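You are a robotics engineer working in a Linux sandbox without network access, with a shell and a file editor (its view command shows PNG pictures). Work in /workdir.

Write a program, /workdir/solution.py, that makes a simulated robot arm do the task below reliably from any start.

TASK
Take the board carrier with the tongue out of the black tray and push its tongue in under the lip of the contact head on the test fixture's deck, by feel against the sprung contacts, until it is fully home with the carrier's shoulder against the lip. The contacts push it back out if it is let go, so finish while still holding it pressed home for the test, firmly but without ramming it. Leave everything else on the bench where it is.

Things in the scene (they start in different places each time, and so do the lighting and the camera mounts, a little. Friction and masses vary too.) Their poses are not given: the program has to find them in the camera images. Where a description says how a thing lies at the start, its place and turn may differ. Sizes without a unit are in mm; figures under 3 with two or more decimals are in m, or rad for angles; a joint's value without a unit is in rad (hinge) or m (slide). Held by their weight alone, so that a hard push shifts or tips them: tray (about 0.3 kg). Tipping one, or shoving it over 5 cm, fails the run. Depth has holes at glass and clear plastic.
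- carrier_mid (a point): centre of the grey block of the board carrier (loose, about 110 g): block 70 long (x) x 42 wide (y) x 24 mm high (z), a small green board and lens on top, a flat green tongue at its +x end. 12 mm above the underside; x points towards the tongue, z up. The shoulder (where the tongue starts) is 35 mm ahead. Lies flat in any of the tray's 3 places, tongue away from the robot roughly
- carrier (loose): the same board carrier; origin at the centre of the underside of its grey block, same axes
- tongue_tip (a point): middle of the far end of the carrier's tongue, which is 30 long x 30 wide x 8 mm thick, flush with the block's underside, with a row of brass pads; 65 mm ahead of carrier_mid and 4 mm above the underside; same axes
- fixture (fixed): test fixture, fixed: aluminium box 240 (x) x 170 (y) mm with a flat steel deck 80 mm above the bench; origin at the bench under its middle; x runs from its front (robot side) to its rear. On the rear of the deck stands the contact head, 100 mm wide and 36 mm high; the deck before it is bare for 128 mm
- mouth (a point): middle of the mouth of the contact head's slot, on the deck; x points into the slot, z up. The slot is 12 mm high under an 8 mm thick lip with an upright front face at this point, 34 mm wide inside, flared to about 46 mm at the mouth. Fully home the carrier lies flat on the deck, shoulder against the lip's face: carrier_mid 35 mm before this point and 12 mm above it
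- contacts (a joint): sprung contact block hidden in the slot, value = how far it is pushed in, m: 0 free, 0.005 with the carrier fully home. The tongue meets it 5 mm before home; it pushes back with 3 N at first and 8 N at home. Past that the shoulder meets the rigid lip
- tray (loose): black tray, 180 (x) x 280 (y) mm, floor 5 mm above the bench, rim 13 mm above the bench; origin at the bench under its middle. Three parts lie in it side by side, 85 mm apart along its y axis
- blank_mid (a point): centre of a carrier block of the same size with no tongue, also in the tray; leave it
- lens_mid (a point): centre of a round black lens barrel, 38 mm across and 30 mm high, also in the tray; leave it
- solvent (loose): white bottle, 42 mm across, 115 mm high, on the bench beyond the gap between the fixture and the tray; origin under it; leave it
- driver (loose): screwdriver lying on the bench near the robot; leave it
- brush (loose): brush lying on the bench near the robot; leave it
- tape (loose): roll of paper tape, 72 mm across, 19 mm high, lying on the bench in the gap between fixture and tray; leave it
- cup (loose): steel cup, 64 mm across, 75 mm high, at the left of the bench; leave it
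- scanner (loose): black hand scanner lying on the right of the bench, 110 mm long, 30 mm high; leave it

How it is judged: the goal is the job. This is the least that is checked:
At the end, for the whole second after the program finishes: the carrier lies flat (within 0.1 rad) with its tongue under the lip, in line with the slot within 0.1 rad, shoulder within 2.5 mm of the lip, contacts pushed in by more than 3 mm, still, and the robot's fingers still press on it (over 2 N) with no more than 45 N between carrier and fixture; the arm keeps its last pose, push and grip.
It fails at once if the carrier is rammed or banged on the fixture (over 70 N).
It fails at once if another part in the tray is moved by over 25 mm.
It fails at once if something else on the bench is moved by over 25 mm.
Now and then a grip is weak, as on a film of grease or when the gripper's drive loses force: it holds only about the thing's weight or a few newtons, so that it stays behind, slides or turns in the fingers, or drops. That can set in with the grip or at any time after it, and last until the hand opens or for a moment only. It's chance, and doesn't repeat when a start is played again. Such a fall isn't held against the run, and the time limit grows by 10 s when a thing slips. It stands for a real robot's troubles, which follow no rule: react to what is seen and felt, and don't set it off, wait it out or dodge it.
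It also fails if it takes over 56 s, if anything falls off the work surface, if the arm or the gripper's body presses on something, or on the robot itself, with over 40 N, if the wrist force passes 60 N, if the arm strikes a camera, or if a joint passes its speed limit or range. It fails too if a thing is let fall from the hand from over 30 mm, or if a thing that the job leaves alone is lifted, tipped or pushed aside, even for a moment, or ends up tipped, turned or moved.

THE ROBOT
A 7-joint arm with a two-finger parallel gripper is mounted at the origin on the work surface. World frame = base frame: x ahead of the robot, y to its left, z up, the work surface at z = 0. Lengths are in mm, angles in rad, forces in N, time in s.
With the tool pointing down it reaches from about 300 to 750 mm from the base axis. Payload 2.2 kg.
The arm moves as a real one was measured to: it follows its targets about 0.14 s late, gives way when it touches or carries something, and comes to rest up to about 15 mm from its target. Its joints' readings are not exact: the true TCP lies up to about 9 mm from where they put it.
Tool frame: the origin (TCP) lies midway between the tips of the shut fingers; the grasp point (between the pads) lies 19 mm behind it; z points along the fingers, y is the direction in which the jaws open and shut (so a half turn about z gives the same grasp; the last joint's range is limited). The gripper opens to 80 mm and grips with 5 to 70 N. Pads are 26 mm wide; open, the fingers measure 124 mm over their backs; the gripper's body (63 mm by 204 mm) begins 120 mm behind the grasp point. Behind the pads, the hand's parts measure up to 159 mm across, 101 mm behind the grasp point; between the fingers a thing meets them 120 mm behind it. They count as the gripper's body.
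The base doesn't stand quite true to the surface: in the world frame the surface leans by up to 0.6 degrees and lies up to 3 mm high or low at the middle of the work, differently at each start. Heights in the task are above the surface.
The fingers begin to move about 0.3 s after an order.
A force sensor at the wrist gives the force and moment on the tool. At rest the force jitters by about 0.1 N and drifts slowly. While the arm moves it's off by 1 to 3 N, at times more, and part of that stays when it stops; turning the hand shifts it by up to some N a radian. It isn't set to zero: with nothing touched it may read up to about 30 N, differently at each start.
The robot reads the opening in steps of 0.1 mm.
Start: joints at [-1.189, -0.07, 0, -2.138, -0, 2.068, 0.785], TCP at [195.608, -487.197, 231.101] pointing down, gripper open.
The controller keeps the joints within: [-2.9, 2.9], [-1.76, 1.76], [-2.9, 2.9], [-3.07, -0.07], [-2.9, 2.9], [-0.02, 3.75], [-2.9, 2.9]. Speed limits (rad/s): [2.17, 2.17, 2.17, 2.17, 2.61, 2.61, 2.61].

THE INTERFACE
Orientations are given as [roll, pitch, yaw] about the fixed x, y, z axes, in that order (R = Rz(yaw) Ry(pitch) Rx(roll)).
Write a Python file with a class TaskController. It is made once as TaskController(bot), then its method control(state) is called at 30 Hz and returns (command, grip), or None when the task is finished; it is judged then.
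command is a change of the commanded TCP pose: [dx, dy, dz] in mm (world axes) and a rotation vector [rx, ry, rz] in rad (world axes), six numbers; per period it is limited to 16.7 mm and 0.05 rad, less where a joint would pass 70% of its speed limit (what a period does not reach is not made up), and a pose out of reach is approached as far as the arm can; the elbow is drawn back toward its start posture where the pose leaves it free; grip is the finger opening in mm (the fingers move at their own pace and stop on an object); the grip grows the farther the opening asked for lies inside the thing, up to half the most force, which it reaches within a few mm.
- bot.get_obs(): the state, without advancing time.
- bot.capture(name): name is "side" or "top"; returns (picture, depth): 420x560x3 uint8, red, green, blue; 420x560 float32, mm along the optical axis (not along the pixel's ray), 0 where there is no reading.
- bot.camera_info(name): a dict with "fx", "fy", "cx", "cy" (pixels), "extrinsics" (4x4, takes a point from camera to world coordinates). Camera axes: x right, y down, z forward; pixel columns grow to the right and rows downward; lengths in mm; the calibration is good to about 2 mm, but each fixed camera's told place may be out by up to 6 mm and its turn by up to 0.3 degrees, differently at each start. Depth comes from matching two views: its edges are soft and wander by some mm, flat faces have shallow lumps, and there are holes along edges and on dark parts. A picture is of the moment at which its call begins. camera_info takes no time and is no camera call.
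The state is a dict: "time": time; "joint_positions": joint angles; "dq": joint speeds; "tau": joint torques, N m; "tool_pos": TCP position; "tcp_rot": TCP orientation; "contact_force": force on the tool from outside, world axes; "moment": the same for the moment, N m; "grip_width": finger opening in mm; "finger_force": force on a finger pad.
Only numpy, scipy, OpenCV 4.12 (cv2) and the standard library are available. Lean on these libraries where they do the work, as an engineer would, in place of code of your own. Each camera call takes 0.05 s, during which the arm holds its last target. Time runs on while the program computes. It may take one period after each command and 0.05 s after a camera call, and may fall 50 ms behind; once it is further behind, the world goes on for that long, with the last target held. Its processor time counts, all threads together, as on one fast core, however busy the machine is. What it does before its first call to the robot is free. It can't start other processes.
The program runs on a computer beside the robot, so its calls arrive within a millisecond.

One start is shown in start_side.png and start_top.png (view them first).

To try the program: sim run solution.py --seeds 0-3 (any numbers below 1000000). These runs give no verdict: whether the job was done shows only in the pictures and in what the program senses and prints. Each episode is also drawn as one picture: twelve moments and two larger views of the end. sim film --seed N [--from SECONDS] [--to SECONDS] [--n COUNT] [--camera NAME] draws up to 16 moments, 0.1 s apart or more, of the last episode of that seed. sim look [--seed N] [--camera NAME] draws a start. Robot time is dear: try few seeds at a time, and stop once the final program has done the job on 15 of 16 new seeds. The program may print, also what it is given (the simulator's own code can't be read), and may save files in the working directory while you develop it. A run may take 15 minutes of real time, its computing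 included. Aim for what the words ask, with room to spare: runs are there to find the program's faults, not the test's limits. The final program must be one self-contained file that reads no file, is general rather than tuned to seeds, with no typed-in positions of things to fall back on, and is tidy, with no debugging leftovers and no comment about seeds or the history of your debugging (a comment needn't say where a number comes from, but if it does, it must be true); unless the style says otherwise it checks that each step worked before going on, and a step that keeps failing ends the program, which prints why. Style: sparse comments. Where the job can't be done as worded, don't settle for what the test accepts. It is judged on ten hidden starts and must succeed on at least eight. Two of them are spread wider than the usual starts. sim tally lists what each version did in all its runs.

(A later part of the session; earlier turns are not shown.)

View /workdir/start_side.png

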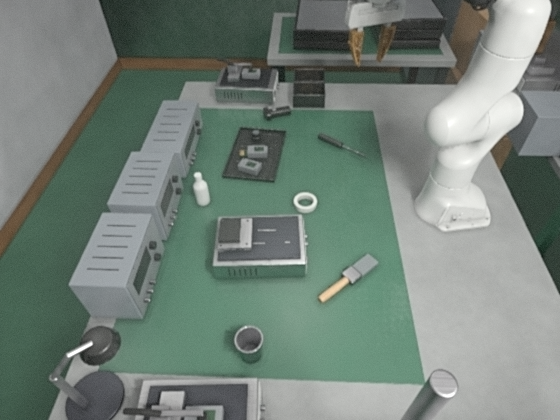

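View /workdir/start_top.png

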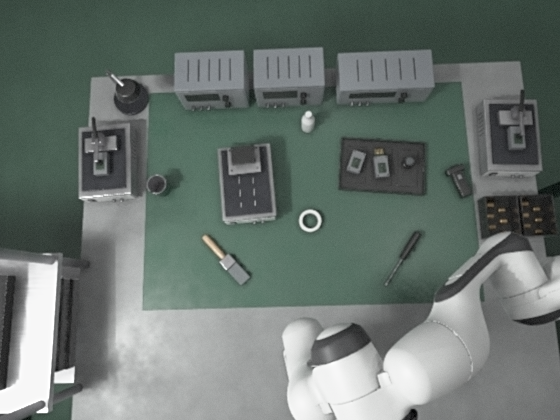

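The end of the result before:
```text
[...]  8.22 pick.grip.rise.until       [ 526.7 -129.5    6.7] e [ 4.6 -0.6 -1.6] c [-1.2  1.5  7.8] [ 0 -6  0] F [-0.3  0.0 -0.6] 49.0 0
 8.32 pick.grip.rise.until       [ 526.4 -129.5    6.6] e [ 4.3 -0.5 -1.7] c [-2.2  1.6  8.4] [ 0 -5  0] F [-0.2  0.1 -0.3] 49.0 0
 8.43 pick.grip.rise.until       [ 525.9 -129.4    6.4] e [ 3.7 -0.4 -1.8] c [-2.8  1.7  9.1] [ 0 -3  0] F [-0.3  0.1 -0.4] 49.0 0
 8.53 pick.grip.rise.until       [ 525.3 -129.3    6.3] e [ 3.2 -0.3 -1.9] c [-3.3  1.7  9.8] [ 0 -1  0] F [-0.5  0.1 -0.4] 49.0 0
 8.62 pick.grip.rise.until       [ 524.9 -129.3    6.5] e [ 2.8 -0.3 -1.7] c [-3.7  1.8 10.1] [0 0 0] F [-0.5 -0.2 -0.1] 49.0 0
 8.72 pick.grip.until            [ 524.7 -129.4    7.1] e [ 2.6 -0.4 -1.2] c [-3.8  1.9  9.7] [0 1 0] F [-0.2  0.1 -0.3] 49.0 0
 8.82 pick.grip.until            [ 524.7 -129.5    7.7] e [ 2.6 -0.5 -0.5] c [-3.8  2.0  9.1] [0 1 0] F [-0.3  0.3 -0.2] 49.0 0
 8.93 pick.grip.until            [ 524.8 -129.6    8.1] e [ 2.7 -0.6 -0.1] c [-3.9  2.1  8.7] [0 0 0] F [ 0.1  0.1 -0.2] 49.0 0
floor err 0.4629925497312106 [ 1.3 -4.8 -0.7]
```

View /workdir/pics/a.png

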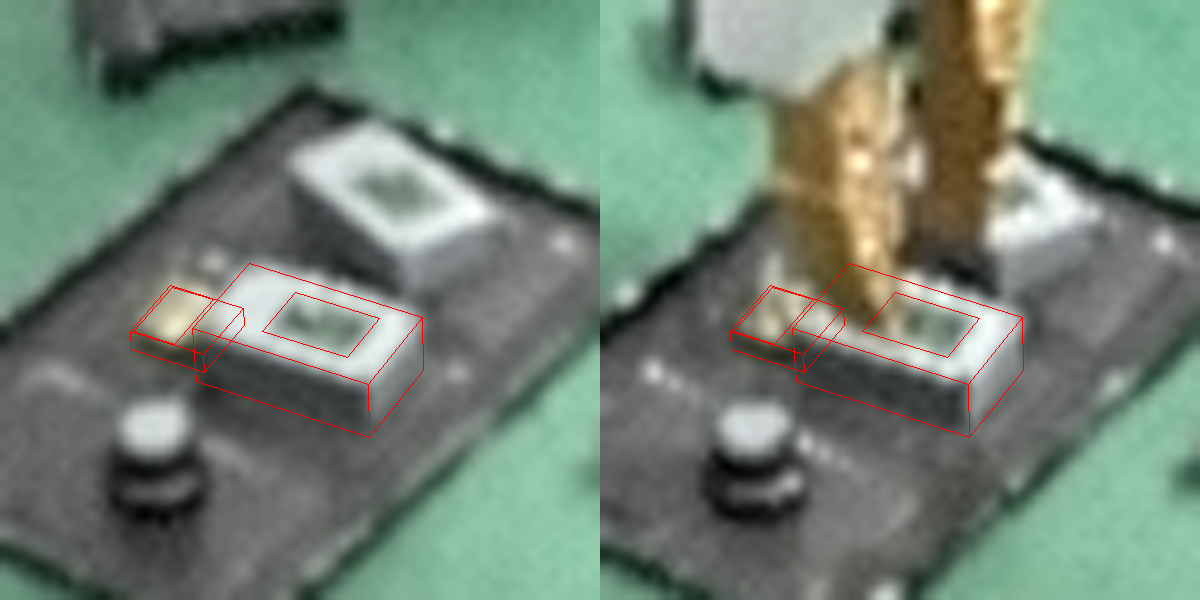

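```bash
cd /workdir && wc -l solution.py && awk 'length>110' solution.py; cat solution.py
```

```bash
cd /workdir && sim run solution.py --seeds 200-203 2>&1 | tail -60
```

```text
762 solution.py
"""Take the tongued board carrier from the tray and hold it pressed home in the test fixture.

Poses come from fitting flat-faced models to the pictures. The hand hides the slot, so the
mouth is found by feel: the tongue touches the head beside it and slides along until it drops in.
Lengths are in mm. Heights in a View are above the bench.
"""
from collections import deque, namedtuple

import cv2
import numpy as np
from scipy import ndimage, optimize, spatial, special
from scipy.spatial.transform import Rotation

cv2.setNumThreads(1)

RATE = 30
UP = np.array([0.0, 0.0, 1.0])
HAND_EYE = np.array([0.0, 6.0, 0.0])  # mean of where the cameras put the hand less where the arm does

TRAY_FLOOR, DECK = 5.0, 80.0
BLOCK_HEIGHT, BLOCK_HALF_WIDTH = 24.0, 21.0
FINGER_THICKNESS = 16.0  # level with the block's top
LIP_X = 20.0  # in the fixture's frame
PADS_X, TIP_X = 55.5, 65.0  # in the carrier's frame
TONGUE = 30.0

TRAVEL_HEIGHT, HOVER, CARRY_LOW, CARRY_HIGH = 170.0, 52.0, 60.0, 132.0
RUN_UP, BESIDE = 29.0, 33.0  # the tongue is set down this far before and beside the mouth
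JAWS_OPEN, JAWS_NARROW, JAWS_SHUT = 56.0, 49.0, 20.0
GRIP_X = -4.0  # along the block; keeps the fingers clear of the lip
FAST = 380.0
FIRM_GRIP = 20.0
REST_FORCE, TOUCH_FORCE, FEEL_FORCE, HOLD_FORCE = 2.5, 4.0, 5.5, 17.0
SNAG_FORCE, JAM_FORCE = 6.0, 7.5

Pose = namedtuple("Pose", "pos yaw")
Sighting = namedtuple("Sighting", "pos side_pos yaw")  # pos is the mean of both cameras


class Failed(Exception):
    """The job cannot go on."""


class Lost(Exception):
    """The carrier has to be found and picked again."""


def rot_z(yaw):
    return Rotation.from_rotvec(yaw * UP).as_matrix()


def wrap(angle, period):
    return (angle + period / 2) % period - period / 2


def limited(vector, length):
    return vector / max(1, np.linalg.norm(vector) / length)


def corners(xs, ys, zs):
    return np.array([[x, y, z] for x in xs for y in ys for z in zs], float)


def plate(x0, x1, y0, y1, z):
    return np.array([[x0, y0, z], [x1, y0, z], [x1, y1, z], [x0, y1, z]], float)


def prism(low, top):
    return [np.array([low[i - 1], low[i], top[i], top[i - 1]]) for i in range(4)] + [top]


def box(x0, x1, y0, y1, z0, z1):
    return prism(plate(x0, x1, y0, y1, z0), plate(x0, x1, y0, y1, z1))


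def finger(half_opening, side):
    def section(half_width, thickness, z):
        ys = sorted(side * (half_opening + t) for t in (1, thickness))
        return plate(-half_width, half_width, *ys, z)

    return np.array(prism(section(13, 7, 0), section(17.5, 34, 70))[:4])


def place(points, pos, yaw):
    return pos + points @ rot_z(yaw).T


def steps(*axes):
    return np.stack(np.meshgrid(*axes), -1).reshape(-1, len(axes)).astype(float)


# Faces are listed in painting order. The fixture's origin is taken on its deck.
CARRIER = np.array(
    box(35, 65, -15, 15, 0, 8) + [plate(47, 64, -14.5, 14.5, 8)]
    + box(-35, 35, -21, 21, 0, 24) + [plate(-22, 11.5, -12.3, 12.3, 25)])
CARRIER_REGION = corners((-43, 72), (-29, 29), (0, 24))
FIXTURE = np.array(
    box(-120, 120, -85, 85, -80, -6)
    + [plate(-107, 109, -74, 74, 0), plate(-81, 12, -23, -21, 0), plate(-81, 12, 21, 23, 0)]
    + box(20, 107, -50, 50, 0, 20.5) + box(49, 107, -39, 39, 20.5, 35))
FIXTURE_REGION = plate(-128, 128, -93, 93, 0)


class View:
    """A few averaged frames of one camera, with the bench plane as that camera sees it."""

    def __init__(self, bot, name, frames, bench=None):
        shots = [bot.capture(name) for _ in range(frames)]
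        info = bot.camera_info(name)
        self.focal = np.array([info["fx"], info["fy"]])
        self.centre = np.array([info["cx"], info["cy"]])
        extrinsics = np.asarray(info["extrinsics"])
        self.rot, self.origin = extrinsics[:3, :3], extrinsics[:3, 3]
        self.rgb = np.mean([rgb for rgb, _ in shots], axis=0, dtype=np.float32)
        self.tones = np.sqrt(cv2.GaussianBlur(self.rgb, (0, 0), 0.6))
        self.depths = np.array([depth for _, depth in shots])
        self.bench = bench

    def measure_depth(self):
        depth = self.depths.sum(0) / np.maximum((self.depths > 0).sum(0), 1)
        v, u = np.indices(depth.shape)
        rays = np.dstack([(np.dstack([u, v]) - self.centre) / self.focal, np.ones(depth.shape)])
        self.points = self.origin + rays * depth[..., None] @ self.rot.T
        x, y, z = np.moveaxis(self.points, -1, 0)
        self.in_reach = (depth > 0) & (x > 250) & (x < 775) & (np.abs(y) < 500)
        if self.bench is None:
            mat = self.in_reach & (np.abs(z) < 25) & self.green()
            p = self.points[ndimage.binary_erosion(mat, iterations=3)]
            if len(p) < 1000:
                raise Failed("the bench mat is not in view")
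            self.bench = np.linalg.lstsq(np.c_[p[:, :2], np.ones(len(p))], p[:, 2], rcond=None)[0]
        self.height = np.where(depth > 0, z - self.bench_z(self.points), 0)
        return self

    def green(self):
        return self.rgb[..., 1] > 1.15 * self.rgb[..., 0]

    def bench_z(self, points):
        return points[..., :2] @ self.bench[:2] + self.bench[2]

    def project(self, points):
        q = (points + self.bench_z(points)[..., None] * UP - self.origin) @ self.rot
        return q[..., :2] / q[..., 2:] * self.focal + self.centre

    def at_height(self, pixel, height):
        ray = self.rot @ np.append((pixel - self.centre) / self.focal, 1)
        normal = np.append(-self.bench[:2], 1)
        p = self.origin + ray * (height + self.bench[2] - normal @ self.origin) / (normal @ ray)
        return np.append(p[:2], height)

    def sample(self, image, points):
        u, v = np.moveaxis(self.project(points), -1, 0)
        return ndimage.map_coordinates(image, [v, u], output=float, order=0, mode="nearest")

    def mask(self, points):
        mask = np.zeros(self.rgb.shape[:2], np.uint8)
        hull = cv2.convexHull(np.round(self.project(points)).astype(np.int32))
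        return cv2.fillConvexPoly(mask, hull, 1) > 0

    def _layers(self, faces, pixels):
        """Share of each pixel that each face covers, and last the share left uncovered."""
        quads = self.project(faces)
        edges = np.roll(quads, -1, 1) - quads
        facing = edges[:, 0, 0] * edges[:, 1, 1] < edges[:, 0, 1] * edges[:, 1, 0]
        quads, edges = quads[facing], edges[facing]
        normals = edges[..., ::-1] * [1, -1] / np.linalg.norm(edges, axis=-1, keepdims=True)
        inside = normals @ pixels - (normals * quads).sum(-1, keepdims=True)
        soft = special.expit(2 * inside.astype(np.float32))
        covers = (soft[:, :2] + soft[:, 2:] - 1).clip(0).prod(1)
        free, layers = np.ones(pixels.shape[1]), []
        for cover in covers[::-1]:
            layers.append(cover * free)
            free = free * (1 - cover)
        return layers + [free]

    def fit(self, faces_at, mask, starts, backdrop=None):
        """Parameters at which faces_at() best explains the masked pixels, and the share explained.

        Face colours are solved for, so lighting matters little. The fine fit begins at the best
        of starts. backdrop is an earlier view of what lies behind the faces.
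        """
        v, u = np.nonzero(mask)
        if len(u) < 40:
            return starts[0], 0.0
        pixels, seen = np.array([u, v], float), self.tones[v, u]

        def residual(p):
            layers = self._layers(faces_at(p), pixels)
            if backdrop is not None:
                layers += list(layers[-1] * backdrop.tones[v, u].T)
            a = np.array(layers)
            colours = np.linalg.solve(a @ a.T + 1e-3 * np.eye(len(a)), a @ seen)
            return (a.T @ colours - seen).ravel()

        params = min(starts, key=lambda p: np.square(residual(p)).sum())
        step = optimize.least_squares(
            lambda d: residual(params + d), np.zeros_like(params),
            jac=lambda d: optimize.approx_fprime(params + d, residual, 0.05),
            x_scale=3, ftol=1e-3, max_nfev=12)
        return params + step.x, 1 - step.fun.var() / seen.var(0).mean()

    def fit_pose(self, faces, region, pose, reach=(0, 0), turn=True, backdrop=None):
        """Refine a pose, first scanning reach mm each way in x and y."""
        def moved(p):
            return Pose(pose.pos + [p[0], p[1], 0], pose.yaw + (p[2] / 50 if turn else 0))

        for rx, ry in (reach, (0, 0)):
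            axes = [np.arange(-rx, rx + 1, 6), np.arange(-ry, ry + 1, 6)] + [[0]] * turn
            mask = self.mask(place(region, *pose))
            params, score = self.fit(lambda p: place(faces, *moved(p)), mask, steps(*axes), backdrop)
            pose = moved(params)
        return pose, score


def find_fixture(top, side):
    raised = ndimage.binary_fill_holes(top.in_reach & (top.height > 55) & (top.height < 135))
    disc = cv2.getStructuringElement(cv2.MORPH_ELLIPSE, (19, 19))
    labels, count = ndimage.label(cv2.morphologyEx(raised.astype(np.uint8), cv2.MORPH_OPEN, disc))
    if not count:
        raise Lost("no fixture in view")
    body = (labels == 1 + np.argmax(np.bincount(labels.ravel())[1:])) & top.in_reach
    (x, y), (a, b), angle = cv2.minAreaRect(top.points[body][:, :2].astype(np.float32))
    yaw = wrap(np.radians(angle + (0 if a > b else 90)), np.pi)
    pose, score = top.fit_pose(FIXTURE, FIXTURE_REGION, Pose(np.array([x, y, DECK]), yaw), (6, 6))
    beside, side_score = side.fit_pose(FIXTURE, FIXTURE_REGION, pose, (18, 24), turn=False)
    if score < 0.5:
        raise Lost("the fixture does not match its model")
    side_pos = beside.pos if side_score > 0.6 else pose.pos
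    return Sighting((pose.pos + side_pos) / 2, side_pos, pose.yaw)


def carrier_guess(top, pixel, fixture):
    """Rough pose of a carrier whose brass pads are at this pixel, or None."""
    def over(points, x0, x1, half_width):
        x, y, _ = np.moveaxis((points - fixture.pos) @ rot_z(fixture.yaw), -1, 0)
        return (x0 < x) & (x < x1) & (np.abs(y) < half_width)

    floor = DECK if over(top.at_height(pixel, DECK + 8), -120, 120, 85) else TRAY_FLOOR
    pads = top.at_height(pixel, floor + 8) - 8 * UP
    lid = corners(np.arange(-26, 27, 6.5) - PADS_X, (-13, 0, 13), [BLOCK_HEIGHT])
    yaws = np.arange(-np.pi, np.pi, 0.08)
    lids = np.array([place(lid, pads, yaw) for yaw in yaws])
    rises = top.sample(top.height, lids) - floor
    match = np.where((rises < 45) & ~over(lids, LIP_X - 4, 120, 56), rises.clip(0, 18), 0).mean(1)
    best = np.argmax(ndimage.gaussian_filter1d(match, 1.5, mode="wrap"))
    if match[best] < 9:
        return None
    pos = pads - PADS_X * rot_z(yaws[best])[:, 0]
    around = place(corners((-30, -10, 10, 30), (-32, 32), [0]), pos, yaws[best])
    if floor == TRAY_FLOOR and top.sample(top.green(), around).mean() > 0.7:
        pos[2] = 0
    return Pose(pos, yaws[best])


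def find_carrier(top, side, fixture, first_views):
    def backdrops(pose):
        return first_views if pose.pos[2] == DECK else (None, None)

    warmth = cv2.GaussianBlur(top.rgb[..., 0] - top.rgb[..., 2], (0, 0), 1)
    brass = cv2.morphologyEx(warmth, cv2.MORPH_TOPHAT, np.ones((17, 17), np.uint8))
    labels, count = ndimage.label((brass > 7) & (warmth > 4) & ndimage.binary_fill_holes(top.in_reach))
    areas = np.bincount(labels.ravel())
    fits = []
    for label in range(1, count + 1):
        if not 12 <= areas[label] <= 220:
            continue
        v, u = np.nonzero(labels == label)
        pixel = np.average([u, v], axis=1, weights=brass[v, u])
        guess = carrier_guess(top, pixel, fixture)
        if guess is not None:
            pose, score = top.fit_pose(CARRIER, CARRIER_REGION, guess, backdrop=backdrops(guess)[0])
            if np.linalg.norm(top.project(place(np.array([PADS_X, 0, 8]), *pose)) - pixel) < 3:
                fits.append((pose, score))
    pose, score = max(fits, key=lambda f: f[1], default=(None, 0))
    if score < 0.68:
        raise Lost("no carrier lying face up in view")
    expected = pose.pos + 2 * (fixture.side_pos - fixture.pos)
    beside, score = side.fit_pose(
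        CARRIER, CARRIER_REGION, Pose(expected, pose.yaw), (6, 12), False, backdrops(pose)[1])
    side_pos = beside.pos if score > 0.6 and np.linalg.norm(beside.pos - expected) < 15 else expected
    return Sighting((pose.pos + side_pos) / 2, side_pos, pose.yaw)


def finger_places(top, carrier):
    """Distance of the left and right pad from the carrier's middle that keeps clear of its neighbours."""
    seen_from_top = 2 * carrier.pos - carrier.side_pos
    ys = np.arange(34, 66, 2.0)
    places = []
    for side in (1, -1):
        strip = corners(GRIP_X + np.arange(-20, 21, 4), side * ys, [BLOCK_HEIGHT])
        heights = top.sample(top.height, place(strip, seen_from_top, carrier.yaw)).reshape(-1, len(ys))
        blocked = (heights > carrier.pos[2] + 14).sum(0) >= 2
        room = ys[np.argmax(blocked)] if blocked.any() else ys[-1]
        places.append(BLOCK_HALF_WIDTH + np.clip(0.45 * (room - BLOCK_HALF_WIDTH - FINGER_THICKNESS), 6, 12))
    return places


class Arm:
    """Keeps the hand pointing down and trims the commands so that it reaches its goal."""

    LAG = 6  # periods
    GAIN = 0.1

    def __init__(self, state):
        self.loads, self.track = deque(maxlen=6), deque(maxlen=4)
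        self.sense(state)
        self.goal, self.yaw = self.pos.copy(), float(state["tcp_rot"][2])
        self.sent_pos, self.sent_rot = self.pos.copy(), self.rot
        self.trim, self.turn_trim = np.zeros(3), np.zeros(3)
        self.past = deque([(self.goal.copy(), self.yaw)] * self.LAG, maxlen=self.LAG)
        self.servo = np.eye(3)  # projects onto the directions held by position
        self.trimming = True
        self.jaws = JAWS_OPEN
        self.tare()

    @staticmethod
    def down(yaw):
        return Rotation.from_euler("xyz", [np.pi, 0, yaw])

    def sense(self, state):
        self.pos = np.array(state["tool_pos"], float)
        self.track.append(self.pos)
        self.rot = Rotation.from_euler("xyz", state["tcp_rot"])
        self.opening, self.squeeze = state["grip_width"], state["finger_force"]
        self.loads.append(np.r_[state["contact_force"], 1000 * np.asarray(state["moment"])])

    def tare(self):
        self.zero = np.mean(self.loads, axis=0)

    def load(self, periods=2):
        """Force (N) and moment (N mm) since the last tare."""
        return (np.mean(list(self.loads)[-periods:], axis=0) - self.zero).reshape(2, 3)

    def command(self):
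        due, due_yaw = self.past[0]
        self.past.append((self.goal.copy(), self.yaw))
        slow_goal = np.linalg.norm(self.servo @ (self.goal - due)) < 10 and abs(self.yaw - due_yaw) < 0.03
        if self.trimming and slow_goal and np.linalg.norm(self.servo @ (self.pos - self.track[0])) < 3:
            self.trim += self.GAIN * limited(self.servo @ (due - self.pos), 8)
            self.turn_trim += self.GAIN * (self.down(due_yaw) * self.rot.inv()).as_rotvec()
        shift = limited(self.goal + self.trim - self.sent_pos, 15)
< truncated lines 343-452 >
...r is held pressed home")
                return
            except Lost as why:
                print(f"Attempt {attempt + 1} failed: {why}")
        raise Failed("four attempts failed")

    # Looking

    def survey(self):
        if self.fixture is None:
            self.top, self.side = (View(self.bot, name, 3).measure_depth() for name in ("top", "side"))
            self.first_views = self.top, self.side
            self.fixture = find_fixture(self.top, self.side)
            self.slot = rot_z(self.fixture.yaw)
            self.lean = (self.top.bench[:2] + self.side.bench[:2]) / 2
            # The bench's lean is measured well, its level is not: most of that reading is camera error.
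            self.middle = np.append(self.top.points[self.top.in_reach][:, :2].mean(0), 0)
            self.level = 0.15 * (self.top.bench_z(self.middle) + self.side.bench_z(self.middle))
        else:
            self.top = View(self.bot, "top", 3, self.top.bench).measure_depth()
            self.side = View(self.bot, "side", 3, self.side.bench)
        return find_carrier(self.top, self.side, self.fixture, self.first_views)

    def to_arm(self, point):
        return point - HAND_EYE + (self.level + (point - self.middle)[:2] @ self.lean) * UP

    def hand_offset(self, tcp):
        """How far from tcp the side camera sees the empty hand; zero if it is not seen clearly."""
        view = View(self.bot, "side", 2, self.side.bench)
        rot = self.arm.rot.as_matrix() @ np.diag([1, -1, -1])
        half = self.arm.opening / 2
        tips, body = corners((-36, 36), (-58, 58), (-8, 40)), corners((-36, 36), (-110, 110), (130, 230))
        roots = [corners((-26, 26), (s * (half - 3), s * (half + 44)), (68, 130)) for s in (-1, 1)]
        mask = view.mask(tcp + tips @ rot.T)
        for cover in [body] + roots:
            mask &= ~view.mask(tcp + cover @ rot.T)
        near = 1 if rot[:, 1] @ (view.origin - tcp) > 0 else -1
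        faces = tcp + np.concatenate([finger(half, s) for s in (-near, near)]) @ rot.T
        starts = steps(np.arange(-12, 13, 4), np.arange(-15, 16, 5))
        p, score = view.fit(lambda p: faces + [p[0], p[1], 0], mask, starts, self.side)
        return np.append(p, 0) if score > 0.6 and np.linalg.norm(p) < 20 else np.zeros(3)

    # Picking and carrying

    def withdraw(self):
        arm = self.arm
        self.holding = False
        if arm.opening > JAWS_SHUT + 3:
            yield from self.open_jaws()
        arm.jaws = JAWS_OPEN
        if np.linalg.norm(arm.goal - self.park.pos) > 1:
            yield from arm.move([np.append(arm.goal[:2], TRAVEL_HEIGHT)], 250)
            yield from arm.move([self.park.pos], FAST, self.park.yaw)

    def open_jaws(self, opening=JAWS_OPEN):
        self.holding = False
        self.arm.jaws = opening
        if not (yield from self.arm.until(lambda: self.arm.opening > opening - 3, 1.5)):
            raise Failed("the fingers do not open")

    def pick(self, carrier):
        arm = self.arm
        left, right = finger_places(self.top, carrier)
        arm.jaws = left + right
        floor = self.to_arm(place(np.array([GRIP_X, (left - right) / 2, 0]), carrier.pos, carrier.yaw))
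        sight = np.append((carrier.pos - self.side.origin)[:2], 0)
        sight /= np.linalg.norm(sight)
        # Turn the way that keeps the last joint within its range.
        mid_range = np.arctan2(floor[1], floor[0]) + np.pi / 4
        yaw = mid_range + np.clip(wrap(carrier.yaw - mid_range, 2 * np.pi), -2.7, 2.7)
        # Seen along the jaws, one finger hides the other.
        skew = wrap(yaw + np.pi / 2 - np.arctan2(sight[1], sight[0]), np.pi)
        towards = np.sign(skew) if abs(yaw - mid_range) < 2.2 else np.sign(mid_range - yaw)
        look_yaw = yaw + towards * max(0.45 - abs(skew), 0)

        hover = floor + HOVER * UP
        above = np.append(floor[:2], max(TRAVEL_HEIGHT, hover[2] + 60))
        yield from arm.move([above, hover + 30 * UP, hover], (FAST, 250, 90), look_yaw)
        doubt = 0.4  # along the line of sight a height error looks like a shift
        for attempt in range(3):
            yield from arm.settle(5)
            expected = arm.pos + HAND_EYE + carrier.side_pos - carrier.pos + (carrier.pos[2] - floor[2]) * UP
            fix = -self.hand_offset(expected)
            hover = floor + HOVER * UP + fix - doubt * (fix @ sight) * sight
            yield from arm.move([hover], 100, yaw)
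            yield from arm.settle(2)
            touch = yield from self.straddle(floor[2])
            if touch is None:
                raise Lost("no floor under the carrier")
            if touch < floor[2] + 15:
                return (yield from self.grip(touch))
            print("A finger landed on the block; aiming again")
            floor[2], doubt = touch - BLOCK_HEIGHT, 0
            yield from arm.rise(touch + 15)
            arm.jaws = left + right + 4 * (attempt + 1)
            yield from arm.move([np.append(hover[:2], floor[2] + HOVER)], 100, look_yaw)
        raise Lost("the fingers do not pass beside the block")

    def straddle(self, floor_z):
        """Lower the fingers past the block; returns the height at which they touch something."""
        arm = self.arm
        touch = yield from arm.touch_down(floor_z + 21.5, 32)
        if touch is None:
            # Narrow the jaws above the tray's rim, so that no finger ends up outside it.
            arm.jaws = JAWS_NARROW
            yield from arm.until(lambda: arm.opening < JAWS_NARROW + 1.5, 1)
            touch = yield from arm.touch_down(floor_z - 18, 25)
        return touch

    def grip(self, touch):
        arm = self.arm
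        yield from arm.rise(touch + 4)
        arm.servo, opening = np.zeros((3, 3)), arm.jaws
        for _ in range(3):
            arm.jaws = JAWS_SHUT
            firm = yield from arm.until(lambda: arm.squeeze > FIRM_GRIP, 1.2)
            yield from arm.wait(0.15)
            if firm and 38 < arm.opening < 41.5:
                self.holding = True
                self.grip_pos, self.grip_opening = arm.pos.copy(), arm.opening
                arm.hold_here()
                return
            print(f"Poor grip ({arm.opening:.0f} mm, {arm.squeeze:.0f} N); closing again")
            yield from self.open_jaws(opening)
        raise Lost("no firm grip on the block")

    def regrip(self):
        """Let go of the carrier where it rests and take it again."""
        arm = self.arm
        yield from self.open_jaws()
        yield from arm.rise(arm.pos[2] + 3)
        touch = yield from arm.touch_down(arm.pos[2] - 35, 22)
        if touch is None:
            raise Lost("no floor under the carrier")
        yield from self.grip(touch)

    def lift(self, height):
        arm = self.arm
        for _ in range(3):
            for _ in arm.move([self.grip_pos + height * UP], 150):
                if arm.squeeze < FIRM_GRIP:
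                    break
                yield
            else:
                if (yield from arm.until(lambda: arm.pos[2] > arm.goal[2] - 14, 1)):
                    return
                raise Failed("the carrier does not lift")
            print("The grip has lost force; putting the carrier back to grip again")
            yield from arm.move([self.grip_pos], 120)
            yield from arm.until(lambda: arm.pos[2] < self.grip_pos[2] + 3, 1)
            yield from self.regrip()
        raise Lost("the grip keeps losing force")

    def carry(self, carrier):
        arm = self.arm
        self.side_of_slot = 1 if (carrier.pos - self.fixture.pos) @ self.slot[:, 1] > 0 else -1
        start = self.fixture.pos + self.slot @ [LIP_X - RUN_UP - TIP_X, self.side_of_slot * BESIDE, 0]
        # A grip taken on the deck has shown the true hand-eye offset there.
        start -= (carrier.pos - self.grip_pos) if carrier.pos[2] == DECK else HAND_EYE
        # Stay low over the bench, where the way is free, and climb in time to clear the fixture.
        way = (self.grip_pos - start) * [1, 1, 0]
        foot, crest = (start + limited(way, reach) for reach in (300, 200))
        tall = self.top.points[self.top.in_reach & (self.top.height > CARRY_LOW - 12)]
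        gaps = spatial.distance.cdist(np.linspace(self.grip_pos, crest, 20)[:, :2], tall[:, :2])
        low = CARRY_LOW if (gaps < 95).sum() < 20 else CARRY_HIGH
        yield from self.lift(low - carrier.pos[2])
        self.deck_z = self.grip_pos[2] + DECK - carrier.pos[2] + (start - carrier.pos)[:2] @ self.lean

        def at(point, height):
            return np.append(point[:2], self.deck_z + height - DECK)

        path = [at(foot, low), at(crest, CARRY_HIGH), at(start, CARRY_HIGH), at(start, DECK + 28)]
        yield from arm.move(path, (300, 300, 260, 50), self.fixture.yaw)
        yield from arm.settle(3, 1)

    # Seating

    def seat(self):
        yield from self.set_down()
        face = None
        try:
            face = yield from self.find_face()
            yield from self.find_mouth(face)
            yield from self.push_home(face + TONGUE)
        except Lost:
            # Draw the tongue out first, or the contacts would shoot the carrier out when let go.
            inside = 0 if face is None else np.clip(self.place_on_deck()[0] - face, 0, TONGUE)
            yield from self.back_off(inside + 10, 0)
            raise

    def place_on_deck(self):
        return self.arm.pos @ self.slot[:, :2]

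    def grip_changed(self, tolerance):
        """The pads sink in further or less far when the block moves between them."""
        return self.arm.squeeze < FIRM_GRIP or abs(self.arm.opening - self.grip_opening) > tolerance

    def set_down(self):
        arm = self.arm
        for _ in range(3):
            touch = yield from arm.touch_down(self.deck_z - 25, 22)
            if touch is None:
                raise Lost("the deck is not felt where it should be")
            if touch > self.deck_z + 18:
                raise Lost("the carrier hangs from the fingers")
            if abs(touch - self.deck_z) < 4.5 and not self.grip_changed(0.55):
                self.deck_z = touch
                self.free_trims = arm.trim.copy(), arm.turn_trim.copy()
                self.trail.clear()
                return
            print("The carrier has moved in the fingers; gripping again on the deck")
            yield from self.regrip()
            self.deck_z = self.grip_pos[2]
        raise Lost("the carrier keeps moving in the fingers")

    def bear_on_deck(self):
        lifted = self.arm.pos[2] > self.deck_z + 1.5
        excess = -2 if lifted else self.arm.load()[0][2] - REST_FORCE
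        self.arm.goal[2] += np.clip(0.08 * excess, -0.4, 0.4)

    def press(self, force):
        """One period of pushing towards the slot. Returns the recent travel and least push."""
        arm = self.arm
        if self.grip_changed(1.2):
            raise Lost("the grip gave way")
        push = -arm.load()[0] @ self.slot[:, 0]
        arm.servo = np.outer(self.slot[:, 1], self.slot[:, 1])
        arm.goal += self.slot[:, 0] * np.clip(4 * (force - push), -22, 22) / RATE
        self.bear_on_deck()
        self.trail.append((self.place_on_deck()[0], push))
        places, pushes = np.transpose(self.trail)
        return np.ptp(places), pushes.min()

    def find_face(self):
        """Bring the tongue against the head beside the mouth; returns the TCP's place there."""
        start = self.place_on_deck()[0]
        for _ in range(6 * RATE):
            travel, push = self.press(FEEL_FORCE + 3.5)
            if push > FEEL_FORCE and travel < 0.5:
                return self.place_on_deck()[0]
            if self.place_on_deck()[0] > start + RUN_UP + 24:
                break
            yield
        raise Lost("the head is not felt where it should be")

    def find_mouth(self, face):
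        """Slide the tongue along the head until it drops in, then head for the slot's middle."""
        arm = self.arm
        inward = -self.side_of_slot * self.slot[:, 1]
        start = arm.pos.copy()
        for _ in range(7 * RATE):
            snagged = -arm.load()[0] @ inward > SNAG_FORCE
            self.press(0 if snagged else FEEL_FORCE)
            lead = (arm.goal - arm.pos) @ inward
            if self.place_on_deck()[0] > face + 2.5:
                arm.goal += inward * (4.5 - lead)
                return
            if (arm.pos - start) @ inward > BESIDE + 28:
                break
            arm.goal += inward * min(13 / RATE, (2 if snagged else 7) - lead)
            yield
        raise Lost("the mouth is not felt where it should be")

    def push_home(self, home):
        arm = self.arm
        spring_met, catches = None, 0
        for _ in range(14 * RATE):
            short = home - self.place_on_deck()[0]
            travel, push = self.press(JAM_FORCE + 3 if short > 8 else HOLD_FORCE + 1)
            (fx, fy, _), (_, _, mz) = arm.load(4) @ self.slot
            arm.goal += self.slot[:, 1] * 0.06 * (fy - np.clip(fy, -1.5, 1.5))
            if spring_met is None and short < 8 and -fx > TOUCH_FORCE:
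                spring_met = short
            if short < -4.5:
                raise Lost("the fingers slid along the block")
            if short > 8 and push > JAM_FORCE and travel < 0.5:
                catches += 1
                if catches > 3:
                    raise Lost("the tongue keeps catching in the slot")
                print(f"The tongue caught {short:.0f} mm before home; moving over")
                caught_at = (TIP_X * fy - mz) / fx
                yield from self.back_off(3, -3 * np.sign(caught_at))
            elif spring_met is not None and push > HOLD_FORCE - 1.5 and travel < 0.2:
                if short > 1.5 or spring_met - short < 1.8:
                    raise Lost("the carrier stopped short of home")
                return (yield from self.confirm_hold())
            yield
        raise Lost("the push does not come to a firm stop")

    def confirm_hold(self):
        arm = self.arm
        arm.trimming = False
        before = arm.pos.copy()
        yield from arm.wait(0.4)
        push = -arm.load(6)[0] @ self.slot[:, 0]
        if np.linalg.norm(arm.pos - before) > 1 or push < HOLD_FORCE - 4 or self.grip_changed(1.2):
            raise Lost("the push did not hold")

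    def back_off(self, back, aside):
        """Take out the stretch that pushing put into the arm, and slide over the deck."""
        arm = self.arm
        arm.aim(np.append(arm.pos[:2], arm.goal[2]))
        arm.trim[:2], arm.turn_trim = self.free_trims[0][:2], self.free_trims[1].copy()
        arm.servo, arm.trimming = np.diag([1.0, 1.0, 0.0]), True
        point = (arm.pos + self.slot @ [-back, aside, 0])[:2]
        for period in range(2 * RATE):
            arm.goal[:2] += limited(point - arm.goal[:2], 1.5)
            self.bear_on_deck()
            yield
            if period > 10 and np.linalg.norm(point - arm.pos[:2]) < 1.5 + 0.1 * back:
                break
        self.trail.clear()
```

```text
seed 200: ran (23.68 s, 0.48 s of it while the program computed)
  peaks (forces smoothed over 0.04 s; joint_speed as a share of its limit): {'wrist_N': 17.48, 'joint_speed': 0.37}
  printed:
    Done: the carrier is held pressed home
seed 201: ran (23.88 s, 0.52 s of it while the program computed)
  peaks (forces smoothed over 0.04 s; joint_speed as a share of its limit): {'wrist_N': 17.86, 'joint_speed': 0.23}
  printed:
    Done: the carrier is held pressed home
seed 202: ran (23.59 s, 0.49 s of it while the program computed)
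  peaks (forces smoothed over 0.04 s; joint_speed as a share of its limit): {'wrist_N': 17.63, 'joint_speed': 0.25}
  printed:
    Done: the carrier is held pressed home
seed 203: ran (24.62 s, 0.53 s of it while the program computed)
  peaks (forces smoothed over 0.04 s; joint_speed as a share of its limit): {'wrist_N': 17.17, 'joint_speed': 0.32}
  printed:
    Done: the carrier is held pressed home
seed 200 drawn, picture: /workdir/pics/film_93_200.png
seed 201 drawn, picture: /workdir/pics/film_93_201.png
seed 202 drawn, picture: /workdir/pics/film_93_202.png
seed 203 drawn, picture: /workdir/pics/film_93_203.png
4 run
```

View /workdir/pics/film_93_200.png

View /workdir/pics/film_93_203.png

```bash
cd /workdir && sed -n 340,456p solution.py
```

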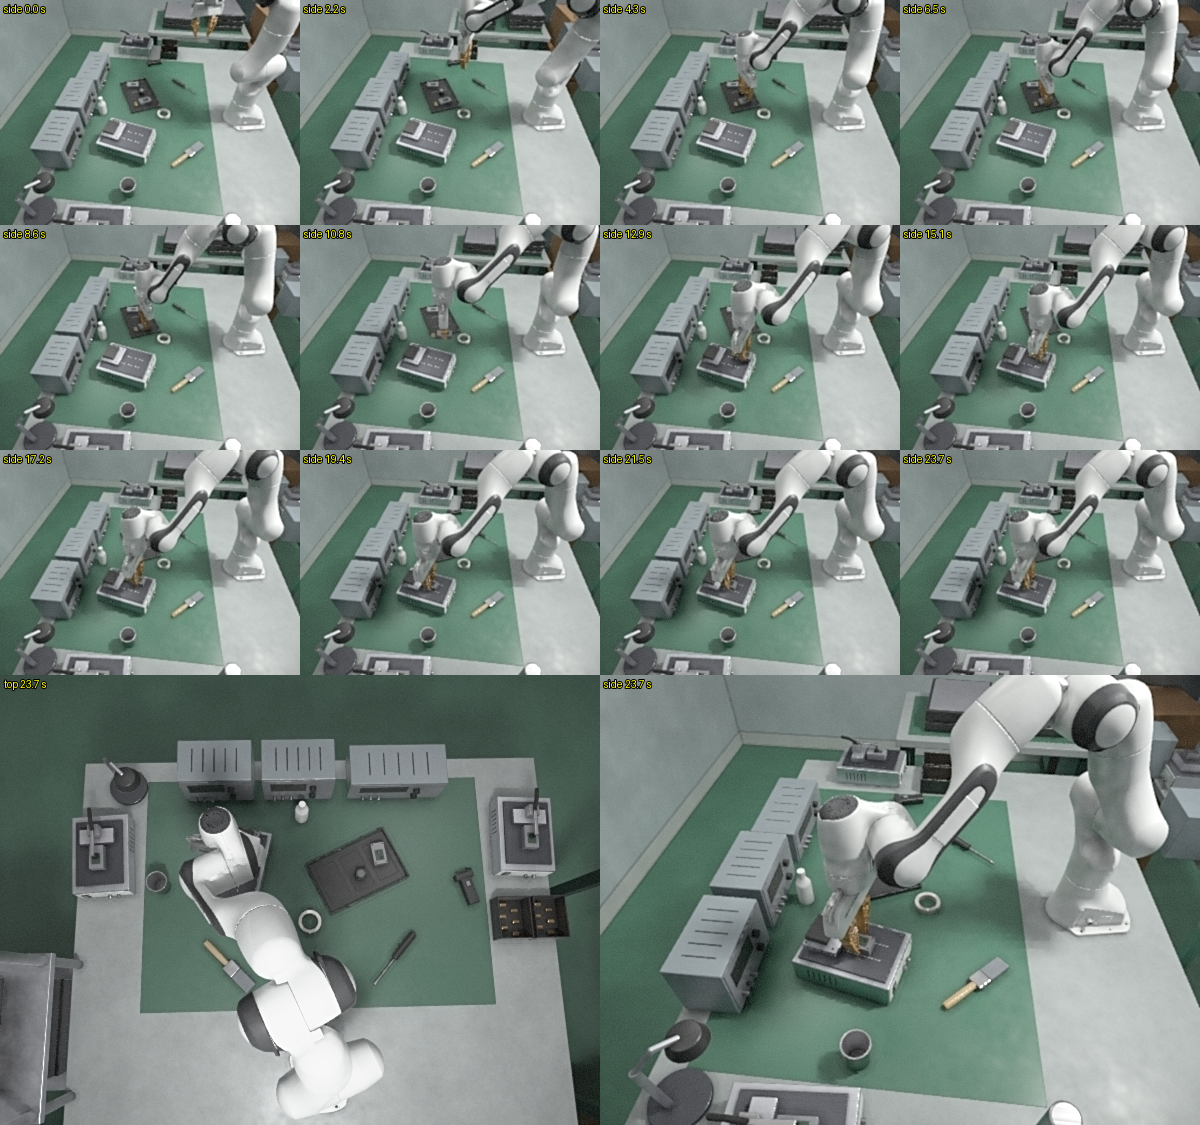

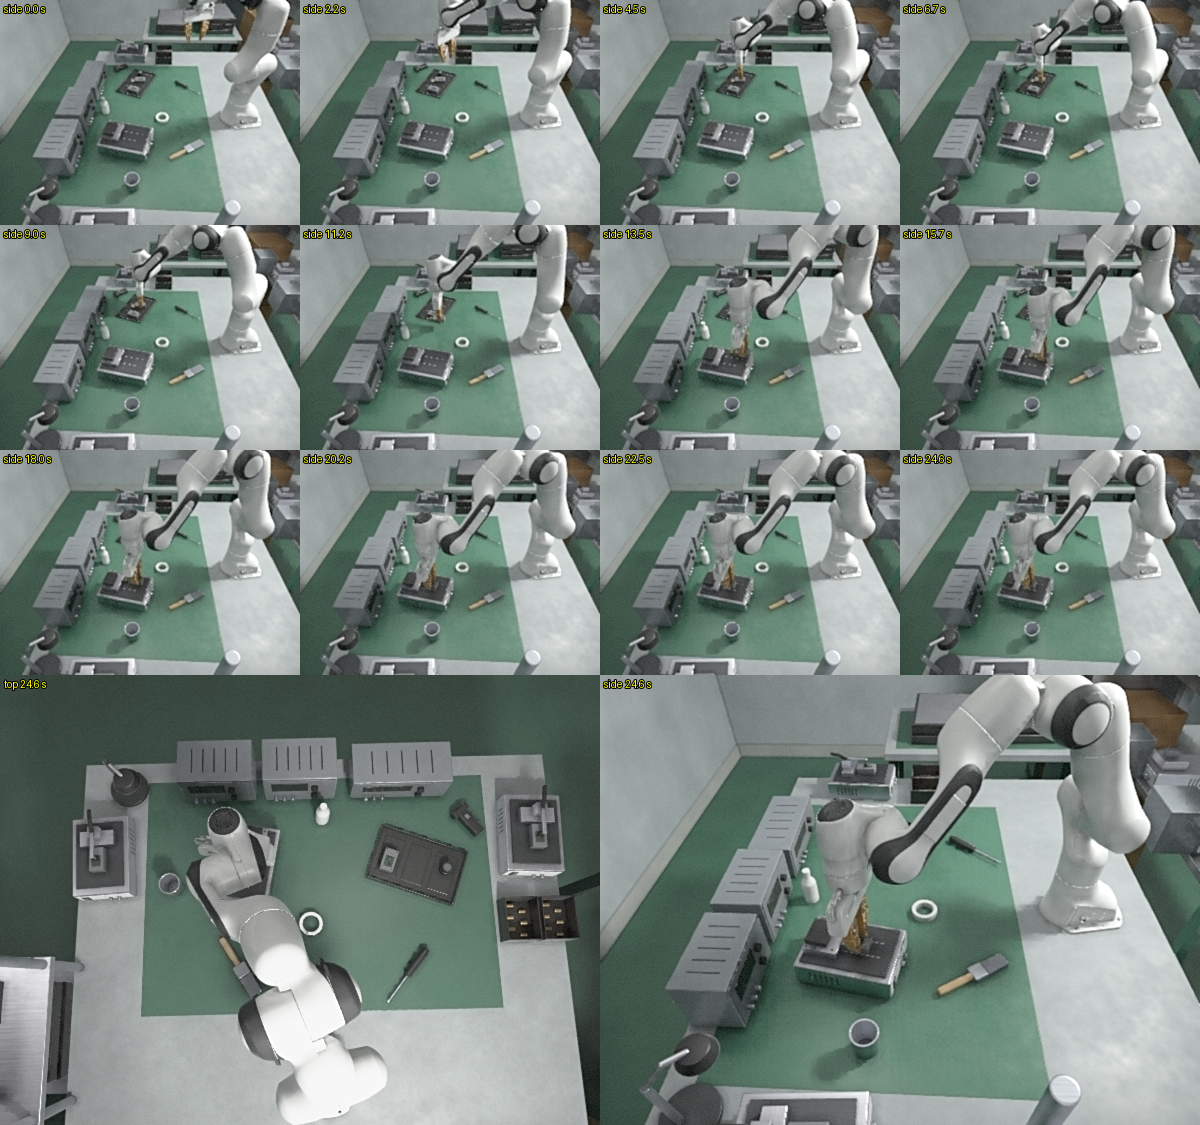

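```text
            self.turn_trim += self.GAIN * (self.down(due_yaw) * self.rot.inv()).as_rotvec()
        shift = limited(self.goal + self.trim - self.sent_pos, 15)
        target = Rotation.from_rotvec(self.turn_trim) * self.down(self.yaw)
        turn = limited((target * self.sent_rot.inv()).as_rotvec(), 0.045)
        self.sent_pos = self.sent_pos + shift
        self.sent_rot = Rotation.from_rotvec(turn) * self.sent_rot
        return np.r_[shift, turn], self.jaws

    def aim(self, goal):
        self.goal = np.array(goal)
        self.past.extend([(self.goal.copy(), self.yaw)] * self.LAG)

    def hold_here(self):
        """Go back to position control at the present place without a jump in the command."""
        self.trim, self.servo = self.sent_pos - self.pos, np.eye(3)
        self.aim(self.pos)

    def wait(self, seconds):
        for _ in range(round(seconds * RATE)):
            yield

    def until(self, done, seconds):
        for _ in range(round(seconds * RATE)):
            if done():
                return True
            yield
        return done()

    def move(self, points, speeds, yaw=None):
        """Follow a path with rounded corners, turning the hand on the way."""
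        self.servo = np.eye(3)
        path = np.array([self.goal, *points])
        yaw = self.yaw if yaw is None else yaw
        times = np.r_[0, np.cumsum(np.linalg.norm(np.diff(path, axis=0), axis=1) / speeds + 1e-6)]
        periods = 1 + round(RATE * max(times[-1], abs(yaw - self.yaw) / 0.9))
        share = np.r_[np.zeros(8), np.linspace(0, 1, periods + 1), np.ones(8)]
        columns = [np.interp(share * times[-1], times, c) for c in path.T]
        columns.append(np.interp(share, [0, 0.85], [self.yaw, yaw]))
        for row in ndimage.gaussian_filter1d(columns, 3, mode="nearest", truncate=2.6).T:
            self.goal, self.yaw = row[:3].copy(), row[3]
            yield

    def settle(self, tolerance, seconds=1.5):
        def there():
            tilt = (self.down(self.yaw) * self.rot.inv()).magnitude()
            return np.linalg.norm(self.servo @ (self.goal - self.pos)) < tolerance and tilt < 0.012

        yield from self.wait(0.25)
        yield from self.until(there, seconds)
        if np.linalg.norm(self.servo @ (self.goal - self.pos)) > 15:
            raise Failed("the arm cannot reach its goal")

    def touch_down(self, lowest, speed):
        """Go down until something bears the hand; returns the height there, or None."""
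        self.tare()
        self.servo = np.diag([1.0, 1.0, 0.0])
        while self.pos[2] > lowest and self.goal[2] > lowest - 25:
            self.goal[2] -= speed / RATE
            yield
            if self.load()[0][2] > TOUCH_FORCE:
                yield from self.wait(0.2)
                if self.load()[0][2] > TOUCH_FORCE / 2:
                    return self.pos[2]
        return None

    def rise(self, height):
        """Lift off after touch_down."""
        self.trim[2] = 3.0  # friction leaves the hand below its target on the way up
        self.aim(np.append(self.goal[:2], height))
        self.servo = np.eye(3)
        yield from self.wait(0.2)
        yield from self.until(lambda: self.pos[2] > height - 1.5, 1.5)


class TaskController:
    def __init__(self, bot):
        self.bot = bot
        self.arm = Arm(bot.get_obs())
        self.park = Pose(self.arm.pos.copy(), self.arm.yaw)
        self.top = self.side = self.first_views = None
        self.lean = self.level = self.middle = None  # the bench plane in the arm's frame
        self.fixture = self.slot = self.side_of_slot = None
        self.grip_pos = self.grip_opening = self.deck_z = self.free_trims = None
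        self.trail = deque(maxlen=8)
        self.holding = False
        self.job = self.run()

    def control(self, state):
        self.arm.sense(state)
        try:
            if self.holding and self.arm.opening < JAWS_SHUT + 3:
                self.holding = False
                self.job.throw(Lost("the carrier left the fingers"))
            else:
                next(self.job)
        except StopIteration:
            return None
        except Failed as why:
            print(f"Stopped: {why}")
            return None
        return self.arm.command()

    def run(self):
        for attempt in range(4):
            try:
                if attempt:
                    yield from self.withdraw()
                carrier = self.survey()
                yield from self.pick(carrier)
                yield from self.carry(carrier)
                yield from self.seat()
                print("Done: the carrier is held pressed home")
                return
            except Lost as why:
                print(f"Attempt {attempt + 1} failed: {why}")
        raise Failed("four attempts failed")
```

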